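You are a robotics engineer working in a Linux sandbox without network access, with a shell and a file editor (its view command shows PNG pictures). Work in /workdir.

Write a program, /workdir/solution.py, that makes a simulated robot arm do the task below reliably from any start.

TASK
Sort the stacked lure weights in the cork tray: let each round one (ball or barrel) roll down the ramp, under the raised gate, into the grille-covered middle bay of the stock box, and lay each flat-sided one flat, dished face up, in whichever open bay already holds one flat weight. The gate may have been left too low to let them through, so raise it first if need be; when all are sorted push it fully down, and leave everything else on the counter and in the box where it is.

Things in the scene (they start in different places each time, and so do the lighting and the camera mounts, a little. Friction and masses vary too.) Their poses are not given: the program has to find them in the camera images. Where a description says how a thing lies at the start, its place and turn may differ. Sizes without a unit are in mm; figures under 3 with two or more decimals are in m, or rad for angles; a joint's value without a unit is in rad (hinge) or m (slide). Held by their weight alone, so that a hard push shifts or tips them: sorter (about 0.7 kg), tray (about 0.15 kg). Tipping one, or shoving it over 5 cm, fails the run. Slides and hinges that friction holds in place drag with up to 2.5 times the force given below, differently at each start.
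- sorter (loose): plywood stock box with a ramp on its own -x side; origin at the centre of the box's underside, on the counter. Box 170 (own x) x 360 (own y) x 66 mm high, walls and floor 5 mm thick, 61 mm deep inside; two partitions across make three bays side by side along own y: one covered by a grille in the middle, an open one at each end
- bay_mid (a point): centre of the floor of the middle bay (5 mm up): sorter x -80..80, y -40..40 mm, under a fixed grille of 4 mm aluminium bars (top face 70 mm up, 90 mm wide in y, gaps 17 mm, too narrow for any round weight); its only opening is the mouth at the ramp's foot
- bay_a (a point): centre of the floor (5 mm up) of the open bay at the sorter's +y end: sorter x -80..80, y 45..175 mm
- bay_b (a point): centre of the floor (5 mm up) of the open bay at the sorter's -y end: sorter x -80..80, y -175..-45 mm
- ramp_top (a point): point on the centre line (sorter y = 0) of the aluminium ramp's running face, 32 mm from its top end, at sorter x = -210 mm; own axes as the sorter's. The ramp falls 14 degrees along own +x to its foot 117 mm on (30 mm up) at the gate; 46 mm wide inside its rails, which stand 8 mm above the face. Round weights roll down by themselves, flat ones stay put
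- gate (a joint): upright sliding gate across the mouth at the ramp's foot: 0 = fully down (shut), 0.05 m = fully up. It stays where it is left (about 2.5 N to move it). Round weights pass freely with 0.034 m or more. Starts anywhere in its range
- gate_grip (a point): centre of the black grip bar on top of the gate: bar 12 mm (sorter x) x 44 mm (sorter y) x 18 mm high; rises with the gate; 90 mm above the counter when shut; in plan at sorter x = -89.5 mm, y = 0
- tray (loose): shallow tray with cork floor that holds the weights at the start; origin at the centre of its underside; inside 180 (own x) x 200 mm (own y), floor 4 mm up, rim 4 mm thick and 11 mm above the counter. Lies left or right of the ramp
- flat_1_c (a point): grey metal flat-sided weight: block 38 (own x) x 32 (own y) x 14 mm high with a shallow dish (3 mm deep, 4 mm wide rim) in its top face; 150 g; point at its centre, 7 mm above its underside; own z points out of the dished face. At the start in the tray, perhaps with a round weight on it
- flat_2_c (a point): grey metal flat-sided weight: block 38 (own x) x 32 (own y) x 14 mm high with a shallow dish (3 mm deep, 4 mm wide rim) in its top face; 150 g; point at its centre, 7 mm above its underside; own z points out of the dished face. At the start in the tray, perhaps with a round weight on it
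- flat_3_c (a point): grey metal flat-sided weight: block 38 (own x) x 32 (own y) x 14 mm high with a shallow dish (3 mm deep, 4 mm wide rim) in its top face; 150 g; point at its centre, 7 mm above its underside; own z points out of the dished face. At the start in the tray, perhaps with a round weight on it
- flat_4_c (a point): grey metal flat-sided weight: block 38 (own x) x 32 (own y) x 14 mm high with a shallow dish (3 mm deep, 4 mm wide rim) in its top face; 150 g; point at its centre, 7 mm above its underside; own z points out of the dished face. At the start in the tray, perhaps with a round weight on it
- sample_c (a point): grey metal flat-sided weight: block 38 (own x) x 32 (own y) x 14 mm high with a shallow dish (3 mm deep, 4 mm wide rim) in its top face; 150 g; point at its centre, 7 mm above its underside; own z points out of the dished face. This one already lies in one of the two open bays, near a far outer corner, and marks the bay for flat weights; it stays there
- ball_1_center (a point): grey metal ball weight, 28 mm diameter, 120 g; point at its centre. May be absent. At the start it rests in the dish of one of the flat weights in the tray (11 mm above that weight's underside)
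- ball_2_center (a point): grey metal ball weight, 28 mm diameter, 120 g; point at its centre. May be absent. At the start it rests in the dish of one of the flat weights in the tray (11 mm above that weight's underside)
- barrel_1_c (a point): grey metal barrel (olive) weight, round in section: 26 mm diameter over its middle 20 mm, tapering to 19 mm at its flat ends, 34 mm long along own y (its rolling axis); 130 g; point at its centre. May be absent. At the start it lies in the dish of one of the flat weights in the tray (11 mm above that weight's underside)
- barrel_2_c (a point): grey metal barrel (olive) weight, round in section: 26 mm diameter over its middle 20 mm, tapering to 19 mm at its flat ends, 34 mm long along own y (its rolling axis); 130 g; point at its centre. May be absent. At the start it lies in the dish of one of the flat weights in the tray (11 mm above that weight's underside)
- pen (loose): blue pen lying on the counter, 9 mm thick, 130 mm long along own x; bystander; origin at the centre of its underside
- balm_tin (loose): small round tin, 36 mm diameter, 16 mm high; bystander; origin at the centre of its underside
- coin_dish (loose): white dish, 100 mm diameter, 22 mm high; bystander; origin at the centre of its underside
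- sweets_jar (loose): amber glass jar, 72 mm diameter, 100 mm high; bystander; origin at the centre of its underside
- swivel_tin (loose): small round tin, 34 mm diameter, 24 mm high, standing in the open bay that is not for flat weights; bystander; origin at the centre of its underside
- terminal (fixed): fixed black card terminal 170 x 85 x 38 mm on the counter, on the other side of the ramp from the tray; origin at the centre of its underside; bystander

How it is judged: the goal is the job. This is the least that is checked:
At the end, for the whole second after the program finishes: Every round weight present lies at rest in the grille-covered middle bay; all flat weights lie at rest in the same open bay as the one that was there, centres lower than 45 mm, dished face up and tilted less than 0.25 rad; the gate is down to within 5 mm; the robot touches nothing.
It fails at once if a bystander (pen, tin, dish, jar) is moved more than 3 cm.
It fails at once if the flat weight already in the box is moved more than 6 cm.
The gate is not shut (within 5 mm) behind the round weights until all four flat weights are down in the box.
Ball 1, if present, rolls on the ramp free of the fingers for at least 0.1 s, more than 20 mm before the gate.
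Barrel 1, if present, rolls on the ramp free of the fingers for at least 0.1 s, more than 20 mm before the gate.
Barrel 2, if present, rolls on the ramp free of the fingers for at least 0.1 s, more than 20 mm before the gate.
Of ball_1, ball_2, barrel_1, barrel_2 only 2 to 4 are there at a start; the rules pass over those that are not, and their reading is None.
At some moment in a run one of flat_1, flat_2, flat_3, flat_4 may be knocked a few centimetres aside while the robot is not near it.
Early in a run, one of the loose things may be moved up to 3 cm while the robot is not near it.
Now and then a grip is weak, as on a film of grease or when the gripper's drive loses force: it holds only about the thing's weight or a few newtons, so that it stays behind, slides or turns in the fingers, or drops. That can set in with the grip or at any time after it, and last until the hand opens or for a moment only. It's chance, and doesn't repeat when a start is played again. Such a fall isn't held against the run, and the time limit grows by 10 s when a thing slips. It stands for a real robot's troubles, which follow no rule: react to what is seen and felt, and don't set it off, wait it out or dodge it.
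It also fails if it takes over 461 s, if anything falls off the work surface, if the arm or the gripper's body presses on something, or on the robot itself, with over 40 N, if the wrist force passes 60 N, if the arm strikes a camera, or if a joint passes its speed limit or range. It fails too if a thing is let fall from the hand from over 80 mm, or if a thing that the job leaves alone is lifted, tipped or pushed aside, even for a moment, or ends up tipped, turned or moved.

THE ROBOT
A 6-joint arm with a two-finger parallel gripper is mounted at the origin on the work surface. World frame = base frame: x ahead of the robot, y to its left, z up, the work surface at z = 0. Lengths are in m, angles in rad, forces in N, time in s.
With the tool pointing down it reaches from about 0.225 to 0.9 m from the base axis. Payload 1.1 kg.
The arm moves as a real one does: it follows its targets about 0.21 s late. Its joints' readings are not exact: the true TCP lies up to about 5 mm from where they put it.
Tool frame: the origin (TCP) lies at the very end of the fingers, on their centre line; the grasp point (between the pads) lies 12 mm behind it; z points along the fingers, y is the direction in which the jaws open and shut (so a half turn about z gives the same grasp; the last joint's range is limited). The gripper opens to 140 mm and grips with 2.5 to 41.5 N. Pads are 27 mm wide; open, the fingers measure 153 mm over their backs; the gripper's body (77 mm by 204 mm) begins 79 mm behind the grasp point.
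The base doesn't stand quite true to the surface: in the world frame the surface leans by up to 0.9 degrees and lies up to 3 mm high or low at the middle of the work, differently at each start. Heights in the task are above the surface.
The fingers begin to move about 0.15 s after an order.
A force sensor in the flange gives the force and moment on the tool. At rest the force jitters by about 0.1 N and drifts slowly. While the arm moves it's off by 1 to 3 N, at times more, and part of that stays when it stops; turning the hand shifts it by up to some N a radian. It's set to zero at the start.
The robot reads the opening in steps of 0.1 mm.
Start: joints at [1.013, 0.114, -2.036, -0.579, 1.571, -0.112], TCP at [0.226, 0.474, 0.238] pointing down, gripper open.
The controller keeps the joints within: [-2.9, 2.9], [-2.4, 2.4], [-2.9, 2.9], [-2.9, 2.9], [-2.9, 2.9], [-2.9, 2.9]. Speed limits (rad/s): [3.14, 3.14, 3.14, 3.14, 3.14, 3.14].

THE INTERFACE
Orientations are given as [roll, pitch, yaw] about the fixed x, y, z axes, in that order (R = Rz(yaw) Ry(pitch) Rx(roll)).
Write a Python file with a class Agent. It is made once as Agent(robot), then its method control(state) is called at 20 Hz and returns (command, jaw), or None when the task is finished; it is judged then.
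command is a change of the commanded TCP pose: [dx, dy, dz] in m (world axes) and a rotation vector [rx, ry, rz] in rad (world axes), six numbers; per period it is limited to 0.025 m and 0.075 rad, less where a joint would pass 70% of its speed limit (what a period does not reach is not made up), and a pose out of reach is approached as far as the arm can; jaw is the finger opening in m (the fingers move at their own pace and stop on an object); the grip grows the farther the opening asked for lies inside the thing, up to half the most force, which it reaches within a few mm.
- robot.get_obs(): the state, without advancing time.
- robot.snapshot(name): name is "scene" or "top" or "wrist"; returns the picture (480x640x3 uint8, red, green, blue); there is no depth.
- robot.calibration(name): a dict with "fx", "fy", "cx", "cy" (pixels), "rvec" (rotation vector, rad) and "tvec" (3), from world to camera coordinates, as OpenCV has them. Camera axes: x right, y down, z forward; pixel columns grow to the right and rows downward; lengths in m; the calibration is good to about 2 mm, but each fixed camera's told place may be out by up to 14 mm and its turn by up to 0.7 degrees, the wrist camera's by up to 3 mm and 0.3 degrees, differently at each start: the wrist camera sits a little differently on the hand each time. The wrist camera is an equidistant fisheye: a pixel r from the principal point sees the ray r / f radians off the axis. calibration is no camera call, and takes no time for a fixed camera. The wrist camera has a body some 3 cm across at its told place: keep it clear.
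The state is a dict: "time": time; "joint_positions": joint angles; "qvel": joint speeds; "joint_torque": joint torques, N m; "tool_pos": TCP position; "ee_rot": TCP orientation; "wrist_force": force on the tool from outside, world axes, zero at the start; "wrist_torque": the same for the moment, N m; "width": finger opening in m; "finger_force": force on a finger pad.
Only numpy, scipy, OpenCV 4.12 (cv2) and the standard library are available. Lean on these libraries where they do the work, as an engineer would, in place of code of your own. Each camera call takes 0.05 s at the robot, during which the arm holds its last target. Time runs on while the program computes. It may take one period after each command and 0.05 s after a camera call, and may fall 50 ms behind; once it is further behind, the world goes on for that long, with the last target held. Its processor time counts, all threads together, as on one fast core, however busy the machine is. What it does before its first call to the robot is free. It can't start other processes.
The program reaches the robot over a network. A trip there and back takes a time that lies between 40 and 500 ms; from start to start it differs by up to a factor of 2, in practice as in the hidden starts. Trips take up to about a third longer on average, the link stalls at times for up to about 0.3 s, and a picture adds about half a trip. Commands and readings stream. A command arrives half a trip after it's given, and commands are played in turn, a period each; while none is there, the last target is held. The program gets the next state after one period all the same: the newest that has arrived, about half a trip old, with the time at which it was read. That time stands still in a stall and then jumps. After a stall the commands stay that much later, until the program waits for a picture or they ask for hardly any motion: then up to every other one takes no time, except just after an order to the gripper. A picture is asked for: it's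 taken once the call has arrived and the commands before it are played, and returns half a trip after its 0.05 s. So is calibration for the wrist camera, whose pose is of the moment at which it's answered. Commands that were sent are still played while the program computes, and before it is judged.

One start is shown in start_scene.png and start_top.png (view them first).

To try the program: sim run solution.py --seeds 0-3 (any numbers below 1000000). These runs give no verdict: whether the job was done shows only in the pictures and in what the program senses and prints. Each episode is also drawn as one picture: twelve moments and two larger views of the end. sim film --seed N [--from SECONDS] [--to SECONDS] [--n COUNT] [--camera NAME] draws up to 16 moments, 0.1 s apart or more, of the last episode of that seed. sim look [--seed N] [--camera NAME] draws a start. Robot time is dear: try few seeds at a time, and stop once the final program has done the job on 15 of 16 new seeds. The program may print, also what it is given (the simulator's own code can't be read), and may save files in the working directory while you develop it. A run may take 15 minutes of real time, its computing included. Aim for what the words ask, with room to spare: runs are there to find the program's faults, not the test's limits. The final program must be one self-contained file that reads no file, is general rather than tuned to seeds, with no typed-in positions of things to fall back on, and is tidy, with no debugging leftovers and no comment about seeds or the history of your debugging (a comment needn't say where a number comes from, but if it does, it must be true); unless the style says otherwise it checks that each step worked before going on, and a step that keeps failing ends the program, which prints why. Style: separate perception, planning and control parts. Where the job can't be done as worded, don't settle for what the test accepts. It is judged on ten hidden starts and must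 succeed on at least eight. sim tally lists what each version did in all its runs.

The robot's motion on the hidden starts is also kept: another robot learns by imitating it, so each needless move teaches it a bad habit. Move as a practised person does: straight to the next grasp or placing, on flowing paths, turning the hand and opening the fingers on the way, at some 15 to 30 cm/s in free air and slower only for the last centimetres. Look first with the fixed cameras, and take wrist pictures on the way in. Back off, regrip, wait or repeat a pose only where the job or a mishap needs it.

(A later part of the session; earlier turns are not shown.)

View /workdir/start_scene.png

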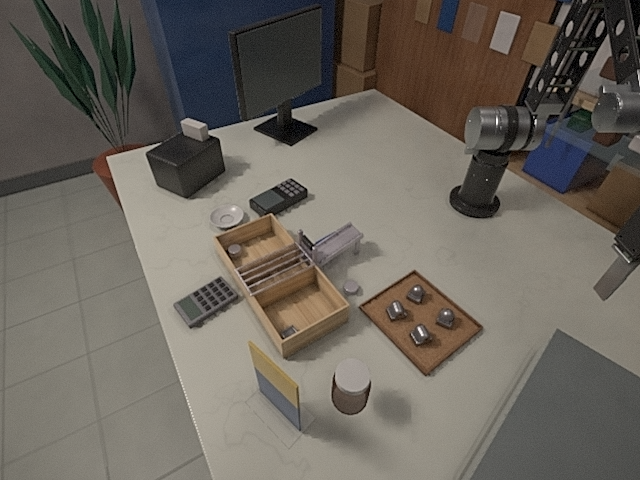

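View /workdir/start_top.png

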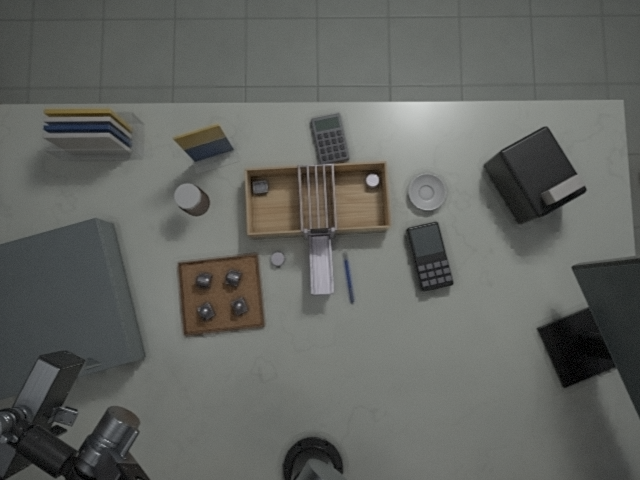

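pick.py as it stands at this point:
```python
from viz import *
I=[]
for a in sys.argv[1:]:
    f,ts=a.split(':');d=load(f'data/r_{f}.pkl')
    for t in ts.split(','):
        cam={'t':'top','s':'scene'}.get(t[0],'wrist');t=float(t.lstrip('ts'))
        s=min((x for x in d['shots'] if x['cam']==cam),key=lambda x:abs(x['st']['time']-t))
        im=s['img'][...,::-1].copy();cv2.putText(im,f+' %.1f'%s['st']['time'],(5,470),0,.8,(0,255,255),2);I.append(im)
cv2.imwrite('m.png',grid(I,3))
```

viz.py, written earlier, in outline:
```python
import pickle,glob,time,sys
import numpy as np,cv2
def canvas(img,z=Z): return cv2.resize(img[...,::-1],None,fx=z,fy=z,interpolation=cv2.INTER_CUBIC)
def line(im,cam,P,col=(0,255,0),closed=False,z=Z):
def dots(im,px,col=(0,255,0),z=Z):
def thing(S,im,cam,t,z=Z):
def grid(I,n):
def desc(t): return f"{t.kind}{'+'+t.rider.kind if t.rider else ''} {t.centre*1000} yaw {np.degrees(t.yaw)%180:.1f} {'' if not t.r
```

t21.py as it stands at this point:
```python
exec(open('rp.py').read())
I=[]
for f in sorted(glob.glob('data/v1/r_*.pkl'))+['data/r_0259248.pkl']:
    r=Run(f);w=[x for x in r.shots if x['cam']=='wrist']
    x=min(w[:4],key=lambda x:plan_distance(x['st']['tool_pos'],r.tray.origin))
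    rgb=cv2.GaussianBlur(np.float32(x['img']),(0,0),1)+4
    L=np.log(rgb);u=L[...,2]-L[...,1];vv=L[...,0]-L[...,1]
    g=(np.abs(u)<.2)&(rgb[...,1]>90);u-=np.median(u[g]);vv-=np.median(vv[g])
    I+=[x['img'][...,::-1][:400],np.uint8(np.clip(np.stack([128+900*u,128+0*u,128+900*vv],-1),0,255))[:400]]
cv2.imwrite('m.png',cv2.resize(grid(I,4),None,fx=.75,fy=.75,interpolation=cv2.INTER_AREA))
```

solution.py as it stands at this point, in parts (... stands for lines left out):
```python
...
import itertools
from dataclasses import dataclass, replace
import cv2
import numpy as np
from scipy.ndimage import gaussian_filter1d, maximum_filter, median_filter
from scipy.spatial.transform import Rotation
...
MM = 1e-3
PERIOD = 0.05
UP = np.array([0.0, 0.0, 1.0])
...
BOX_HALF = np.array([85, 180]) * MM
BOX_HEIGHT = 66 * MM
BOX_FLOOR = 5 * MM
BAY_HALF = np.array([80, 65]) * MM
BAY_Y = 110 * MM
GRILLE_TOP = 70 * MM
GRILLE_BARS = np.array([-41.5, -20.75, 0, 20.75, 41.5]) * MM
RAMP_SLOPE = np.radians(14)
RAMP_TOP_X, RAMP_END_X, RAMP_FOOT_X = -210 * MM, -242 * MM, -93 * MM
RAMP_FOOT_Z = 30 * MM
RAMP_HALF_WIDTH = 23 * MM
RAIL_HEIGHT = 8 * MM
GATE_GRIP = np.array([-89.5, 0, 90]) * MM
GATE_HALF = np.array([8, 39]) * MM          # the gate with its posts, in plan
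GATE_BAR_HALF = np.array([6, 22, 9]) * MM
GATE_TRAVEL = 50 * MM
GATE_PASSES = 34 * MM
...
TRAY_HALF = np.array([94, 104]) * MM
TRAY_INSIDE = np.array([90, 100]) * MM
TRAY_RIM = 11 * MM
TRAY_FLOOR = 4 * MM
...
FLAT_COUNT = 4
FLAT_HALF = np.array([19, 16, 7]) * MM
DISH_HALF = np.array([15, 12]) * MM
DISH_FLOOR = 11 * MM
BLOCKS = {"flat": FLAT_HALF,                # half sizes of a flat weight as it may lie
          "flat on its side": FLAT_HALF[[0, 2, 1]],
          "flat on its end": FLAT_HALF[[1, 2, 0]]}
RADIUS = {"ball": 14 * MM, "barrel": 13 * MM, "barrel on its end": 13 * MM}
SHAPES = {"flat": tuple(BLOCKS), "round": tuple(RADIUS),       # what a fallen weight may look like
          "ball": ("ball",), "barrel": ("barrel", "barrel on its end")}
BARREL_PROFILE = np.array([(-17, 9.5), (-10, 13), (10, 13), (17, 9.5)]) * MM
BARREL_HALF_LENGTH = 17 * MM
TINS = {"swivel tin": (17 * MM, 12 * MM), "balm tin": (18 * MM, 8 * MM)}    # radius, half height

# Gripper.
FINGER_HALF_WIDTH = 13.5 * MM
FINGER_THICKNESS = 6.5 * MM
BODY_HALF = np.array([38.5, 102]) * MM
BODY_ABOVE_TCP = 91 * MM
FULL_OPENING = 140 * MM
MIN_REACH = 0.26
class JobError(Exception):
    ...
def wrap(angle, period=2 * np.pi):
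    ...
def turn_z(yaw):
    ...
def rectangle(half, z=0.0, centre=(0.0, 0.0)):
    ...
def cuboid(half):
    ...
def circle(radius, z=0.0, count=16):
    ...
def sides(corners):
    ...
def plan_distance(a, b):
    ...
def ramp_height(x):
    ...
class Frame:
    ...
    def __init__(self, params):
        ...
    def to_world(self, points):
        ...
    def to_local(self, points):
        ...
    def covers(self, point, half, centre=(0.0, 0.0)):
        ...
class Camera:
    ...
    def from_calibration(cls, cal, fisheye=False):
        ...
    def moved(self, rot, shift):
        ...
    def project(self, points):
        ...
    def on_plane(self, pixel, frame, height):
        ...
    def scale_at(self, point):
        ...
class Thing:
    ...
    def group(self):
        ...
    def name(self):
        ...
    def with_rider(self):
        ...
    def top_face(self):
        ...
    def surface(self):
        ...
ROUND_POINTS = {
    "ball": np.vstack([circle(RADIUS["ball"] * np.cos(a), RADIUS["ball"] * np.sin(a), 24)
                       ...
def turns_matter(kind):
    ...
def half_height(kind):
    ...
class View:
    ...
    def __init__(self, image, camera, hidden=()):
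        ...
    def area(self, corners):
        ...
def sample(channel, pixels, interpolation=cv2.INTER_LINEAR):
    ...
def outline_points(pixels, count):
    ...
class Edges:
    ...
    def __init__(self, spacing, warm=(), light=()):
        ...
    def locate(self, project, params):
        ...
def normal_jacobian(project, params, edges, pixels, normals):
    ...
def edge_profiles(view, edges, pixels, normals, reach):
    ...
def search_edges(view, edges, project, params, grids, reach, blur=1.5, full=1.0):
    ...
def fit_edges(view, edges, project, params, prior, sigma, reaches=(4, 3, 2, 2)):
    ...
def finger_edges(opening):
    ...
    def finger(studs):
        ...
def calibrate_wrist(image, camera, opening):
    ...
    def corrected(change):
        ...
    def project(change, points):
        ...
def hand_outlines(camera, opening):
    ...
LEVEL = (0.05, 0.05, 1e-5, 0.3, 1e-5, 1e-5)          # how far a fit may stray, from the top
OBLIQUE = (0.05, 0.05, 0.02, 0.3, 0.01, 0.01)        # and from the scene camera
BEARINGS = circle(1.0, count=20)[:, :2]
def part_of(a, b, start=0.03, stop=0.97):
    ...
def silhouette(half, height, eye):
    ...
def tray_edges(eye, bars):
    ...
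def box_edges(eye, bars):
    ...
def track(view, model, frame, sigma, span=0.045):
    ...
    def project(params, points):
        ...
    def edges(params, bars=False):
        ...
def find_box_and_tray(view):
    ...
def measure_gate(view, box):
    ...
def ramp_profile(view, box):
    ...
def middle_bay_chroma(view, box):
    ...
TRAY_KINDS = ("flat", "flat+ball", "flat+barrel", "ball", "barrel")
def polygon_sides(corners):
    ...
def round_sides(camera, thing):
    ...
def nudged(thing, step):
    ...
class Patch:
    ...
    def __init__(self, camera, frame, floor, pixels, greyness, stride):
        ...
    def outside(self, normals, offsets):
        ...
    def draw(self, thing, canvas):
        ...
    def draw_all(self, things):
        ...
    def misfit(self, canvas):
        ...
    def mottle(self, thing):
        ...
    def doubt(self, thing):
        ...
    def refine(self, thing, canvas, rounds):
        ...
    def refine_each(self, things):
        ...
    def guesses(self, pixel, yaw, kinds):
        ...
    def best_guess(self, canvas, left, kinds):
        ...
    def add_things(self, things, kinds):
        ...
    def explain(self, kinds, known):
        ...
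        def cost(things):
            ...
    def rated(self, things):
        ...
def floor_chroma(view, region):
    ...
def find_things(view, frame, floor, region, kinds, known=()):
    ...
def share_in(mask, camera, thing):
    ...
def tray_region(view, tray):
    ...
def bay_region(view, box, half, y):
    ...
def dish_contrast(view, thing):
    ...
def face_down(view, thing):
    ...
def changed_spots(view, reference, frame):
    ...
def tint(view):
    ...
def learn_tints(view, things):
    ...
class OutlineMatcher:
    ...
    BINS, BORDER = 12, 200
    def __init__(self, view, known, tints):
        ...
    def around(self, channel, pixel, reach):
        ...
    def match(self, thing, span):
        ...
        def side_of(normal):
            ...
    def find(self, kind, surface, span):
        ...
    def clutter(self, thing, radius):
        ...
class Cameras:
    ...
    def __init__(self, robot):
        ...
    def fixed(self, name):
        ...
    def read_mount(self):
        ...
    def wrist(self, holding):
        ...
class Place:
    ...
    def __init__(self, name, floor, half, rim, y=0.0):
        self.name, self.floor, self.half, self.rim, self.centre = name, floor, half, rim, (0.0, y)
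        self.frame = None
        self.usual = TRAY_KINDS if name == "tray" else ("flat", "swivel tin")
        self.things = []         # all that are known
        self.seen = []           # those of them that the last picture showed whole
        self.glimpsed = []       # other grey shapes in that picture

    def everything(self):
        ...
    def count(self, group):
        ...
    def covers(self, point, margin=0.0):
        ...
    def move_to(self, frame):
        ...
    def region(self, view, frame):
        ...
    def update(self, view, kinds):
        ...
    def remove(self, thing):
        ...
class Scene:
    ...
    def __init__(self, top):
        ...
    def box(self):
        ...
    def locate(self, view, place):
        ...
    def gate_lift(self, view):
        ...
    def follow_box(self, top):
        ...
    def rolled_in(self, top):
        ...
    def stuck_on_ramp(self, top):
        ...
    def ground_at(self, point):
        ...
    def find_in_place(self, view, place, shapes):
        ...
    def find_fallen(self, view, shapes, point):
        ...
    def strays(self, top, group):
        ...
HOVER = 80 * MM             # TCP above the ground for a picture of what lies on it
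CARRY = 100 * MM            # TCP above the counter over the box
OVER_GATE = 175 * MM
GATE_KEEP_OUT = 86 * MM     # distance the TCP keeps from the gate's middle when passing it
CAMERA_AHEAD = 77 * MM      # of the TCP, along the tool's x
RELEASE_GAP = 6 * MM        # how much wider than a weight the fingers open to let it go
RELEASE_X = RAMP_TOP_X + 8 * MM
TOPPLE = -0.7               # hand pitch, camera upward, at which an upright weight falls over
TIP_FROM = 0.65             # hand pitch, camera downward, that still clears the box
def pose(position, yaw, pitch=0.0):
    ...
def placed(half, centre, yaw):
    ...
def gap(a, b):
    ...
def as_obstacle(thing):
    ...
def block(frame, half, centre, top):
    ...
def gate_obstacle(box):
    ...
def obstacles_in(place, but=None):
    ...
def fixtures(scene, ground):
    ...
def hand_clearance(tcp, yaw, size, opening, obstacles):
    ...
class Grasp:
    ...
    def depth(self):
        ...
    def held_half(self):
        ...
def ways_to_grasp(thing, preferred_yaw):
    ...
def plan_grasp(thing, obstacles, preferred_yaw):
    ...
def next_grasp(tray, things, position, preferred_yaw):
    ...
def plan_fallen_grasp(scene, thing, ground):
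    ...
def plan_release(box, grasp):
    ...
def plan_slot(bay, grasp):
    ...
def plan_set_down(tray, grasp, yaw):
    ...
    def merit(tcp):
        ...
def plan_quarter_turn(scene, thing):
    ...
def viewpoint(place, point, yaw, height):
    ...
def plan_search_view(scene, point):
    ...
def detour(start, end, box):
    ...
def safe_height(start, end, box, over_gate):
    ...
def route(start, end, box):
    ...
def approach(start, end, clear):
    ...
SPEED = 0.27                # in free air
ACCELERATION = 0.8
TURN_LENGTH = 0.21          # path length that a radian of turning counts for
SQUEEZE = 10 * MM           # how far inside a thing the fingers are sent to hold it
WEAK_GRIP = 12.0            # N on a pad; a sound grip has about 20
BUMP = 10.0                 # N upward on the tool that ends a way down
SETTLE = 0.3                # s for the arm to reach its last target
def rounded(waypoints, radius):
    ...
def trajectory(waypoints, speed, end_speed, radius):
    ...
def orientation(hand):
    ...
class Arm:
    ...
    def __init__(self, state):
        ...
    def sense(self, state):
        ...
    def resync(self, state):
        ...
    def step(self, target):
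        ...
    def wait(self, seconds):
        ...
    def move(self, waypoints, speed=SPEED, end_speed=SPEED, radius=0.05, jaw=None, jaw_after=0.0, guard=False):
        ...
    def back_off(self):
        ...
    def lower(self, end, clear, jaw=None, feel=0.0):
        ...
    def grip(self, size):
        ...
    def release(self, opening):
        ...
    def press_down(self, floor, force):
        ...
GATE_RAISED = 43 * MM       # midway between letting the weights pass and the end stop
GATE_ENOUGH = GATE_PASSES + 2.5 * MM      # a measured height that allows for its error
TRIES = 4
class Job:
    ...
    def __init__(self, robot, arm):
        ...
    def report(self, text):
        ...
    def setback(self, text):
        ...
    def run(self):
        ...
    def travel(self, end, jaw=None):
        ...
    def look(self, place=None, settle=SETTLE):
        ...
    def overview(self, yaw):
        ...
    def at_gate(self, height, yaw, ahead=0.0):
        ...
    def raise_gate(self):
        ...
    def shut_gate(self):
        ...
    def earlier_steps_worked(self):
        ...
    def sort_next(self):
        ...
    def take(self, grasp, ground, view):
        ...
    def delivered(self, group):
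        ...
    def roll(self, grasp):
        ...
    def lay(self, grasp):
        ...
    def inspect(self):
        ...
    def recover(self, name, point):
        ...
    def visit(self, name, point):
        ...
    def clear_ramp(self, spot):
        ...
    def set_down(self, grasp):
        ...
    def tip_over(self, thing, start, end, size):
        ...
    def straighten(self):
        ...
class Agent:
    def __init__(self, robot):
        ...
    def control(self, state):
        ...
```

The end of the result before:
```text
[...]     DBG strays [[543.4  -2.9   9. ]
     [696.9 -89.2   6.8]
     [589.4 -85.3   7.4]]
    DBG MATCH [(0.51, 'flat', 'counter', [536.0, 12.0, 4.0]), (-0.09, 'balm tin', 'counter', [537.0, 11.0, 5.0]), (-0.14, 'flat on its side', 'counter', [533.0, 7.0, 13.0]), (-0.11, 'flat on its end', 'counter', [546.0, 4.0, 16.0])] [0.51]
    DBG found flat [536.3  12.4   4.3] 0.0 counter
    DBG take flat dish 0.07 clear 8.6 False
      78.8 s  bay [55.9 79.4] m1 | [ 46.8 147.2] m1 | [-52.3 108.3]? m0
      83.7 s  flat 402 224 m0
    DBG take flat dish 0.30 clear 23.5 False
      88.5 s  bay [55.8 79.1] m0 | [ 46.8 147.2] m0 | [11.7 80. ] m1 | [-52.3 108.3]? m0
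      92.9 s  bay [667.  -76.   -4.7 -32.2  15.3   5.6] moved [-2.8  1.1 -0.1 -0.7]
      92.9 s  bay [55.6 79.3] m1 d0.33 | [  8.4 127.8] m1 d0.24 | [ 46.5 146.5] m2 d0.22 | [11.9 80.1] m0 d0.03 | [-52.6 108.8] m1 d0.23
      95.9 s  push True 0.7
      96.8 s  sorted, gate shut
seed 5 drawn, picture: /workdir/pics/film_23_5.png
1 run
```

```bash
cd /workdir && python3 pick.py 0146214:11 0197013:61.5,70,92.9
```

View /workdir/m.png

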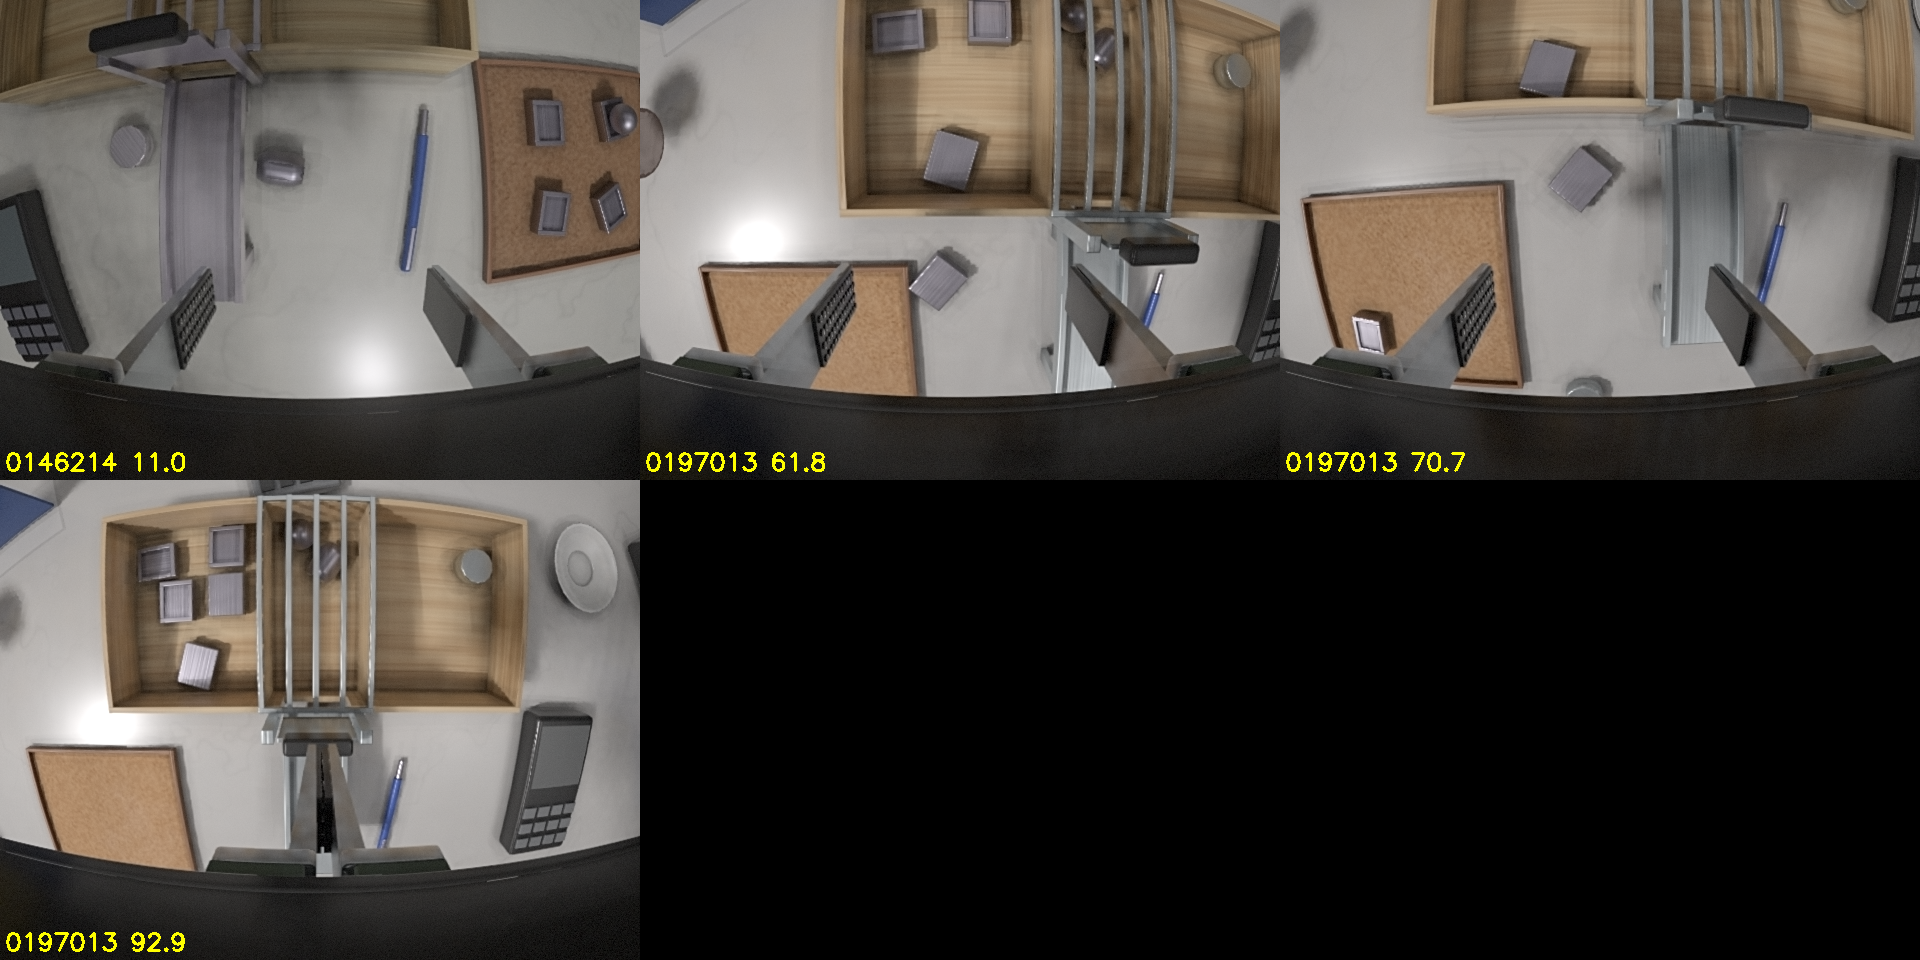

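```bash
cd /workdir && cp data/r_0197013.pkl data/fd5.pkl; cat > t23.py <<'E'
exec(open('rp.py').read())
out=[]
for f in ['data/fd5.pkl','data/r_0053555.pkl','data/r_0259248.pkl','data/r_0479422.pkl']+sorted(glob.glob('data/v1/r_*.pkl')):
    r=Run(f);box,tray=r.box,r.tray
    for x in r.shots:
        if x['cam']!='wrist':continue
        v=r.view(x);p=x['st']['tool_pos']
        if tray.covers(p,TRAY_HALF+.01):
            tray=track(v,tray_edges,tray,SG) or tray;T=find_things(v,tray,TRAY_FLOOR,tray_region(v,tray),TRAY_KINDS);regs=[tray_region(v,tray)]*len(T)
        elif box.covers(p,BOX_HALF+.03):
            box=track(v,box_edges,box,SG) or box;T=[];regs=[]
            for s in(1,-1):
                R=bay_region(v,box,BAY_HALF,s*BAY_Y);t=find_things(v,box,BOX_FLOOR,R,('flat','swivel tin'));T+=t;regs+=[R]*len(t)
        else: continue
        for t,R in zip(T,regs):
            if t.kind=='flat' and not t.rider and t.misfit<.12 and share_in(R,v.camera,t)>.88:
                X,Y=np.meshgrid(np.arange(-22,22.1,.5),np.arange(-22,22.1,.5))
                P=np.stack([X,Y,X*0+7],-1)*MM@turn_z(t.yaw).T+t.centre
                out.append((f,x['st']['time'],sample(v.light,v.camera.project(P)),dish_contrast(v,t),v.camera.scale_at(t.centre)))
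pickle.dump(out,open('dish.pkl','wb'));print(len(out))
I=[]
for i,(f,t,c,d,s) in enumerate(out[:60]+sorted(out[60:],key=lambda o:o[3])[:30]):
    im=cv2.resize(cv2.cvtColor(np.uint8(np.clip(c/np.median(c[20:70,20:70])*128,0,255)),8),(120,120));cv2.putText(im,'%d %.2f'%(i,d),(0,12),0,.45,(0,255,255));I.append(im)
cv2.imwrite('m.png',grid(I,12))
E
python3 t23.py
```

View /workdir/m.png

```text
466
```

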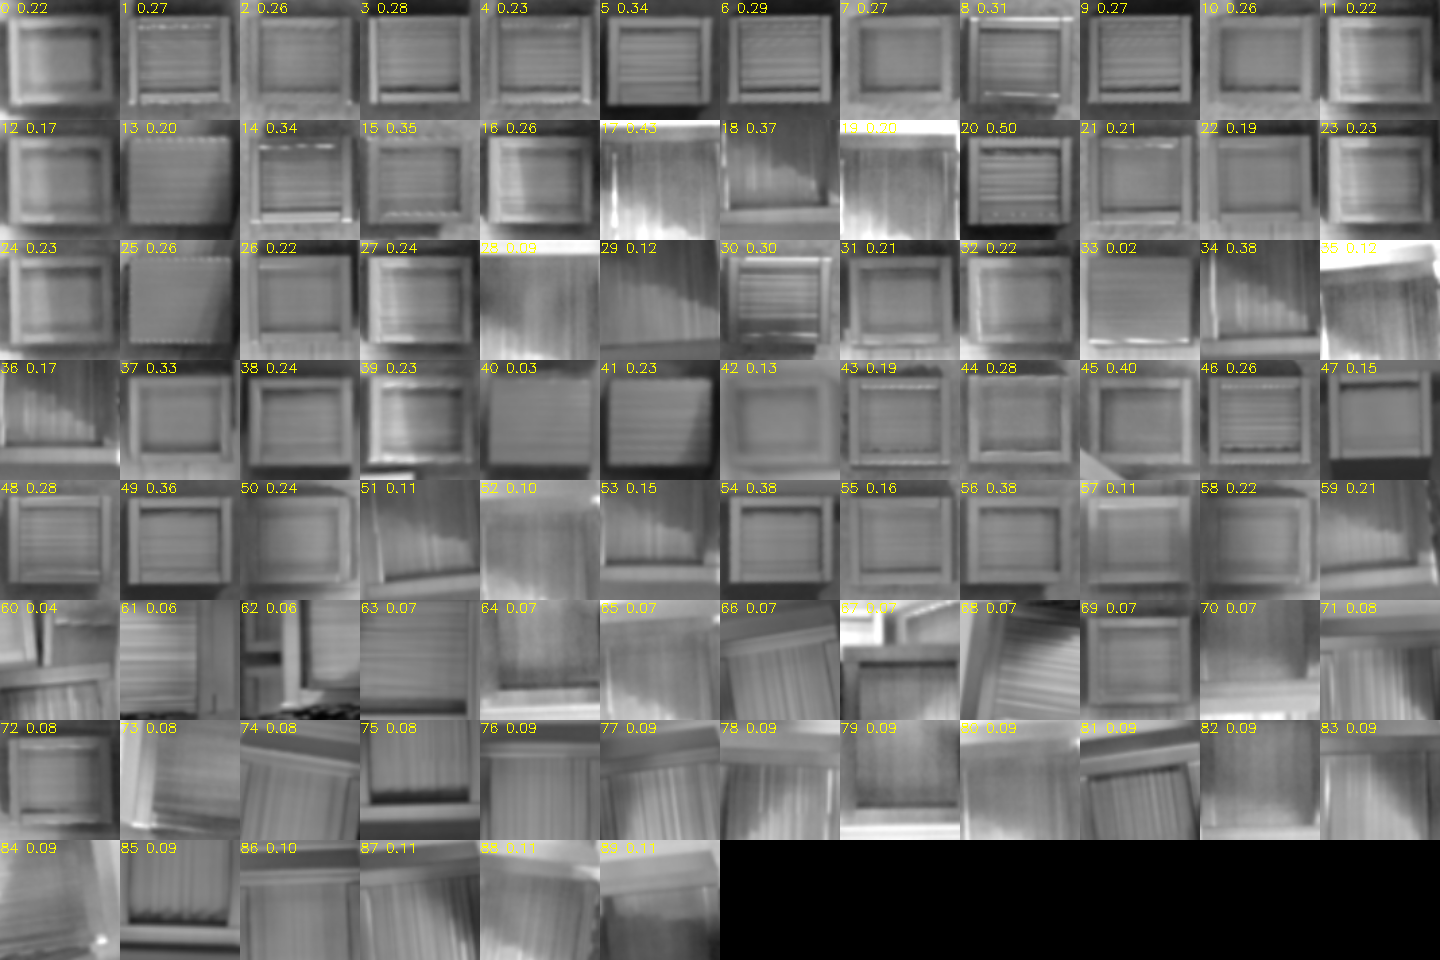

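```bash
cd /workdir && sed -i "s/share_in(R,v.camera,t)>.88:/share_in(R,v.camera,t)>.88 and not(x['st']['finger_force']>1 and np.linalg.norm(v.camera.project(t.centre)-v.camera.project(p))<70):/" t23.py && python3 t23.py && cat > t24.py <<'E'
from viz import *
out=pickle.load(open('dish.pkl','rb'))
def val(p):
    return (np.minimum(np.maximum.accumulate(p),np.maximum.accumulate(p[::-1])[::-1])-p).max()/(p.mean()+.05)
def feats(c):
    ix=lambda v:int(round((v+22)*2))
    return [val(c[ix(-9):ix(9),ix(10):ix(18)].mean(0)),val(c[ix(-9):ix(9),ix(-17.5):ix(-9.5)].mean(0)),val(c[ix(7):ix(15),ix(-12):ix(12)].mean(1)),val(c[ix(-14.5):ix(-6.5),ix(-12):ix(12)].mean(1))]
F=np.array([feats(o[2]) for o in out]);sc=F[:,:2].sum(1)+.5*F[:,2:].sum(1)
I=[]
for i in np.argsort(sc)[:36]:
    f,t,c,d,s=out[i];print(f[5:],round(t),(F[i]*100).round(1),round(sc[i],3),round(s))
    im=cv2.resize(cv2.cvtColor(np.uint8(np.clip(c/np.median(c[20:70,20:70])*128,0,255)),8),(140,140));cv2.putText(im,'%.3f'%sc[i],(0,12),0,.45,(0,255,255));I.append(im)
cv2.imwrite('m.png',grid(I,9))
E
python3 t24.py
```

View /workdir/m.png

```text
337
fd5.pkl 88 [0.  0.  0.6 1.1] 0.009 1376
fd5.pkl 43 [0.  0.5 2.9 0.3] 0.022 1093
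fd5.pkl 93 [0.  0.1 3.7 0.7] 0.023 1074
fd5.pkl 93 [0.  0.5 5.  0.2] 0.031 1047
fd5.pkl 62 [0.  1.2 4.5 1.4] 0.041 1318
v1/r_0598287.pkl 83 [4.1 6.6 4.1 7.5] 0.165 1435
v1/r_0287147.pkl 68 [ 0.   5.1 12.3 11.3] 0.169 1440
r_0259248.pkl 45 [6.7 3.3 9.7 4.6] 0.172 1249
r_0053555.pkl 6 [ 2.   7.9  6.8 10. ] 0.183 867
v1/r_0053555.pkl 64 [4.2 8.  8.5 4.3] 0.186 1434
v1/r_0053555.pkl 6 [ 2.7  8.8  5.7 12.7] 0.207 859
r_0259248.pkl 58 [ 6.7  4.4 11.2  8.4] 0.209 1502
v1/r_0053555.pkl 75 [10.5  5.1  4.2  6.6] 0.21 1436
r_0053555.pkl 96 [8.  8.  7.5 3.1] 0.213 1404
r_0053555.pkl 65 [ 3.8 10.3 11.6  3.5] 0.216 1427
r_0053555.pkl 100 [ 5.5 10.3  7.   5.3] 0.22 1074
v1/r_0084051.pkl 72 [6.8 6.8 8.8 8.3] 0.221 1086
v1/r_0479422.pkl 52 [ 8.3  4.2  7.  12.9] 0.224 1435
v1/r_0053555.pkl 75 [ 9.5  3.1  8.5 12. ] 0.228 1390
v1/r_0478325.pkl 6 [ 4.7 11.3  8.   5.9] 0.23 863
v1/r_0146214.pkl 48 [ 9.6  3.8  7.7 11.7] 0.232 1425
v1/r_0598287.pkl 73 [ 8.5 10.   3.3  6.7] 0.234 1434
v1/r_0598287.pkl 83 [12.7  4.1  2.7 10.6] 0.234 1442
r_0053555.pkl 80 [ 6.9  8.4 11.8  4.9] 0.236 1423
v1/r_0146214.pkl 62 [9.6 6.1 8.5 7.6] 0.238 1085
v1/r_0053555.pkl 64 [ 4.9  8.5 11.1  9.9] 0.24 1374
v1/r_0053555.pkl 90 [8.1 8.4 9.3 5.6] 0.24 1093
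r_0053555.pkl 80 [ 5.3 13.2  7.4  3.7] 0.24 1414
r_0479422.pkl 6 [ 1.6  8.9 10.8 17. ] 0.245 1015
r_0053555.pkl 65 [10.1  4.2 10.3 10.3] 0.246 1372
v1/r_0287147.pkl 13 [ 8.   7.   7.8 11.5] 0.247 1255
r_0259248.pkl 49 [ 8.6  4.2 16.8  7.2] 0.248 1294
r_0053555.pkl 90 [13.1  3.5  5.2 11.2] 0.248 1505
fd5.pkl 88 [ 7.6  6.3  9.9 12.7] 0.252 1418
v1/r_0053555.pkl 75 [ 8.6  9.3 12.3  2.6] 0.253 1444
r_0053555.pkl 80 [10.   4.8 10.3 11.1] 0.255 1371
```

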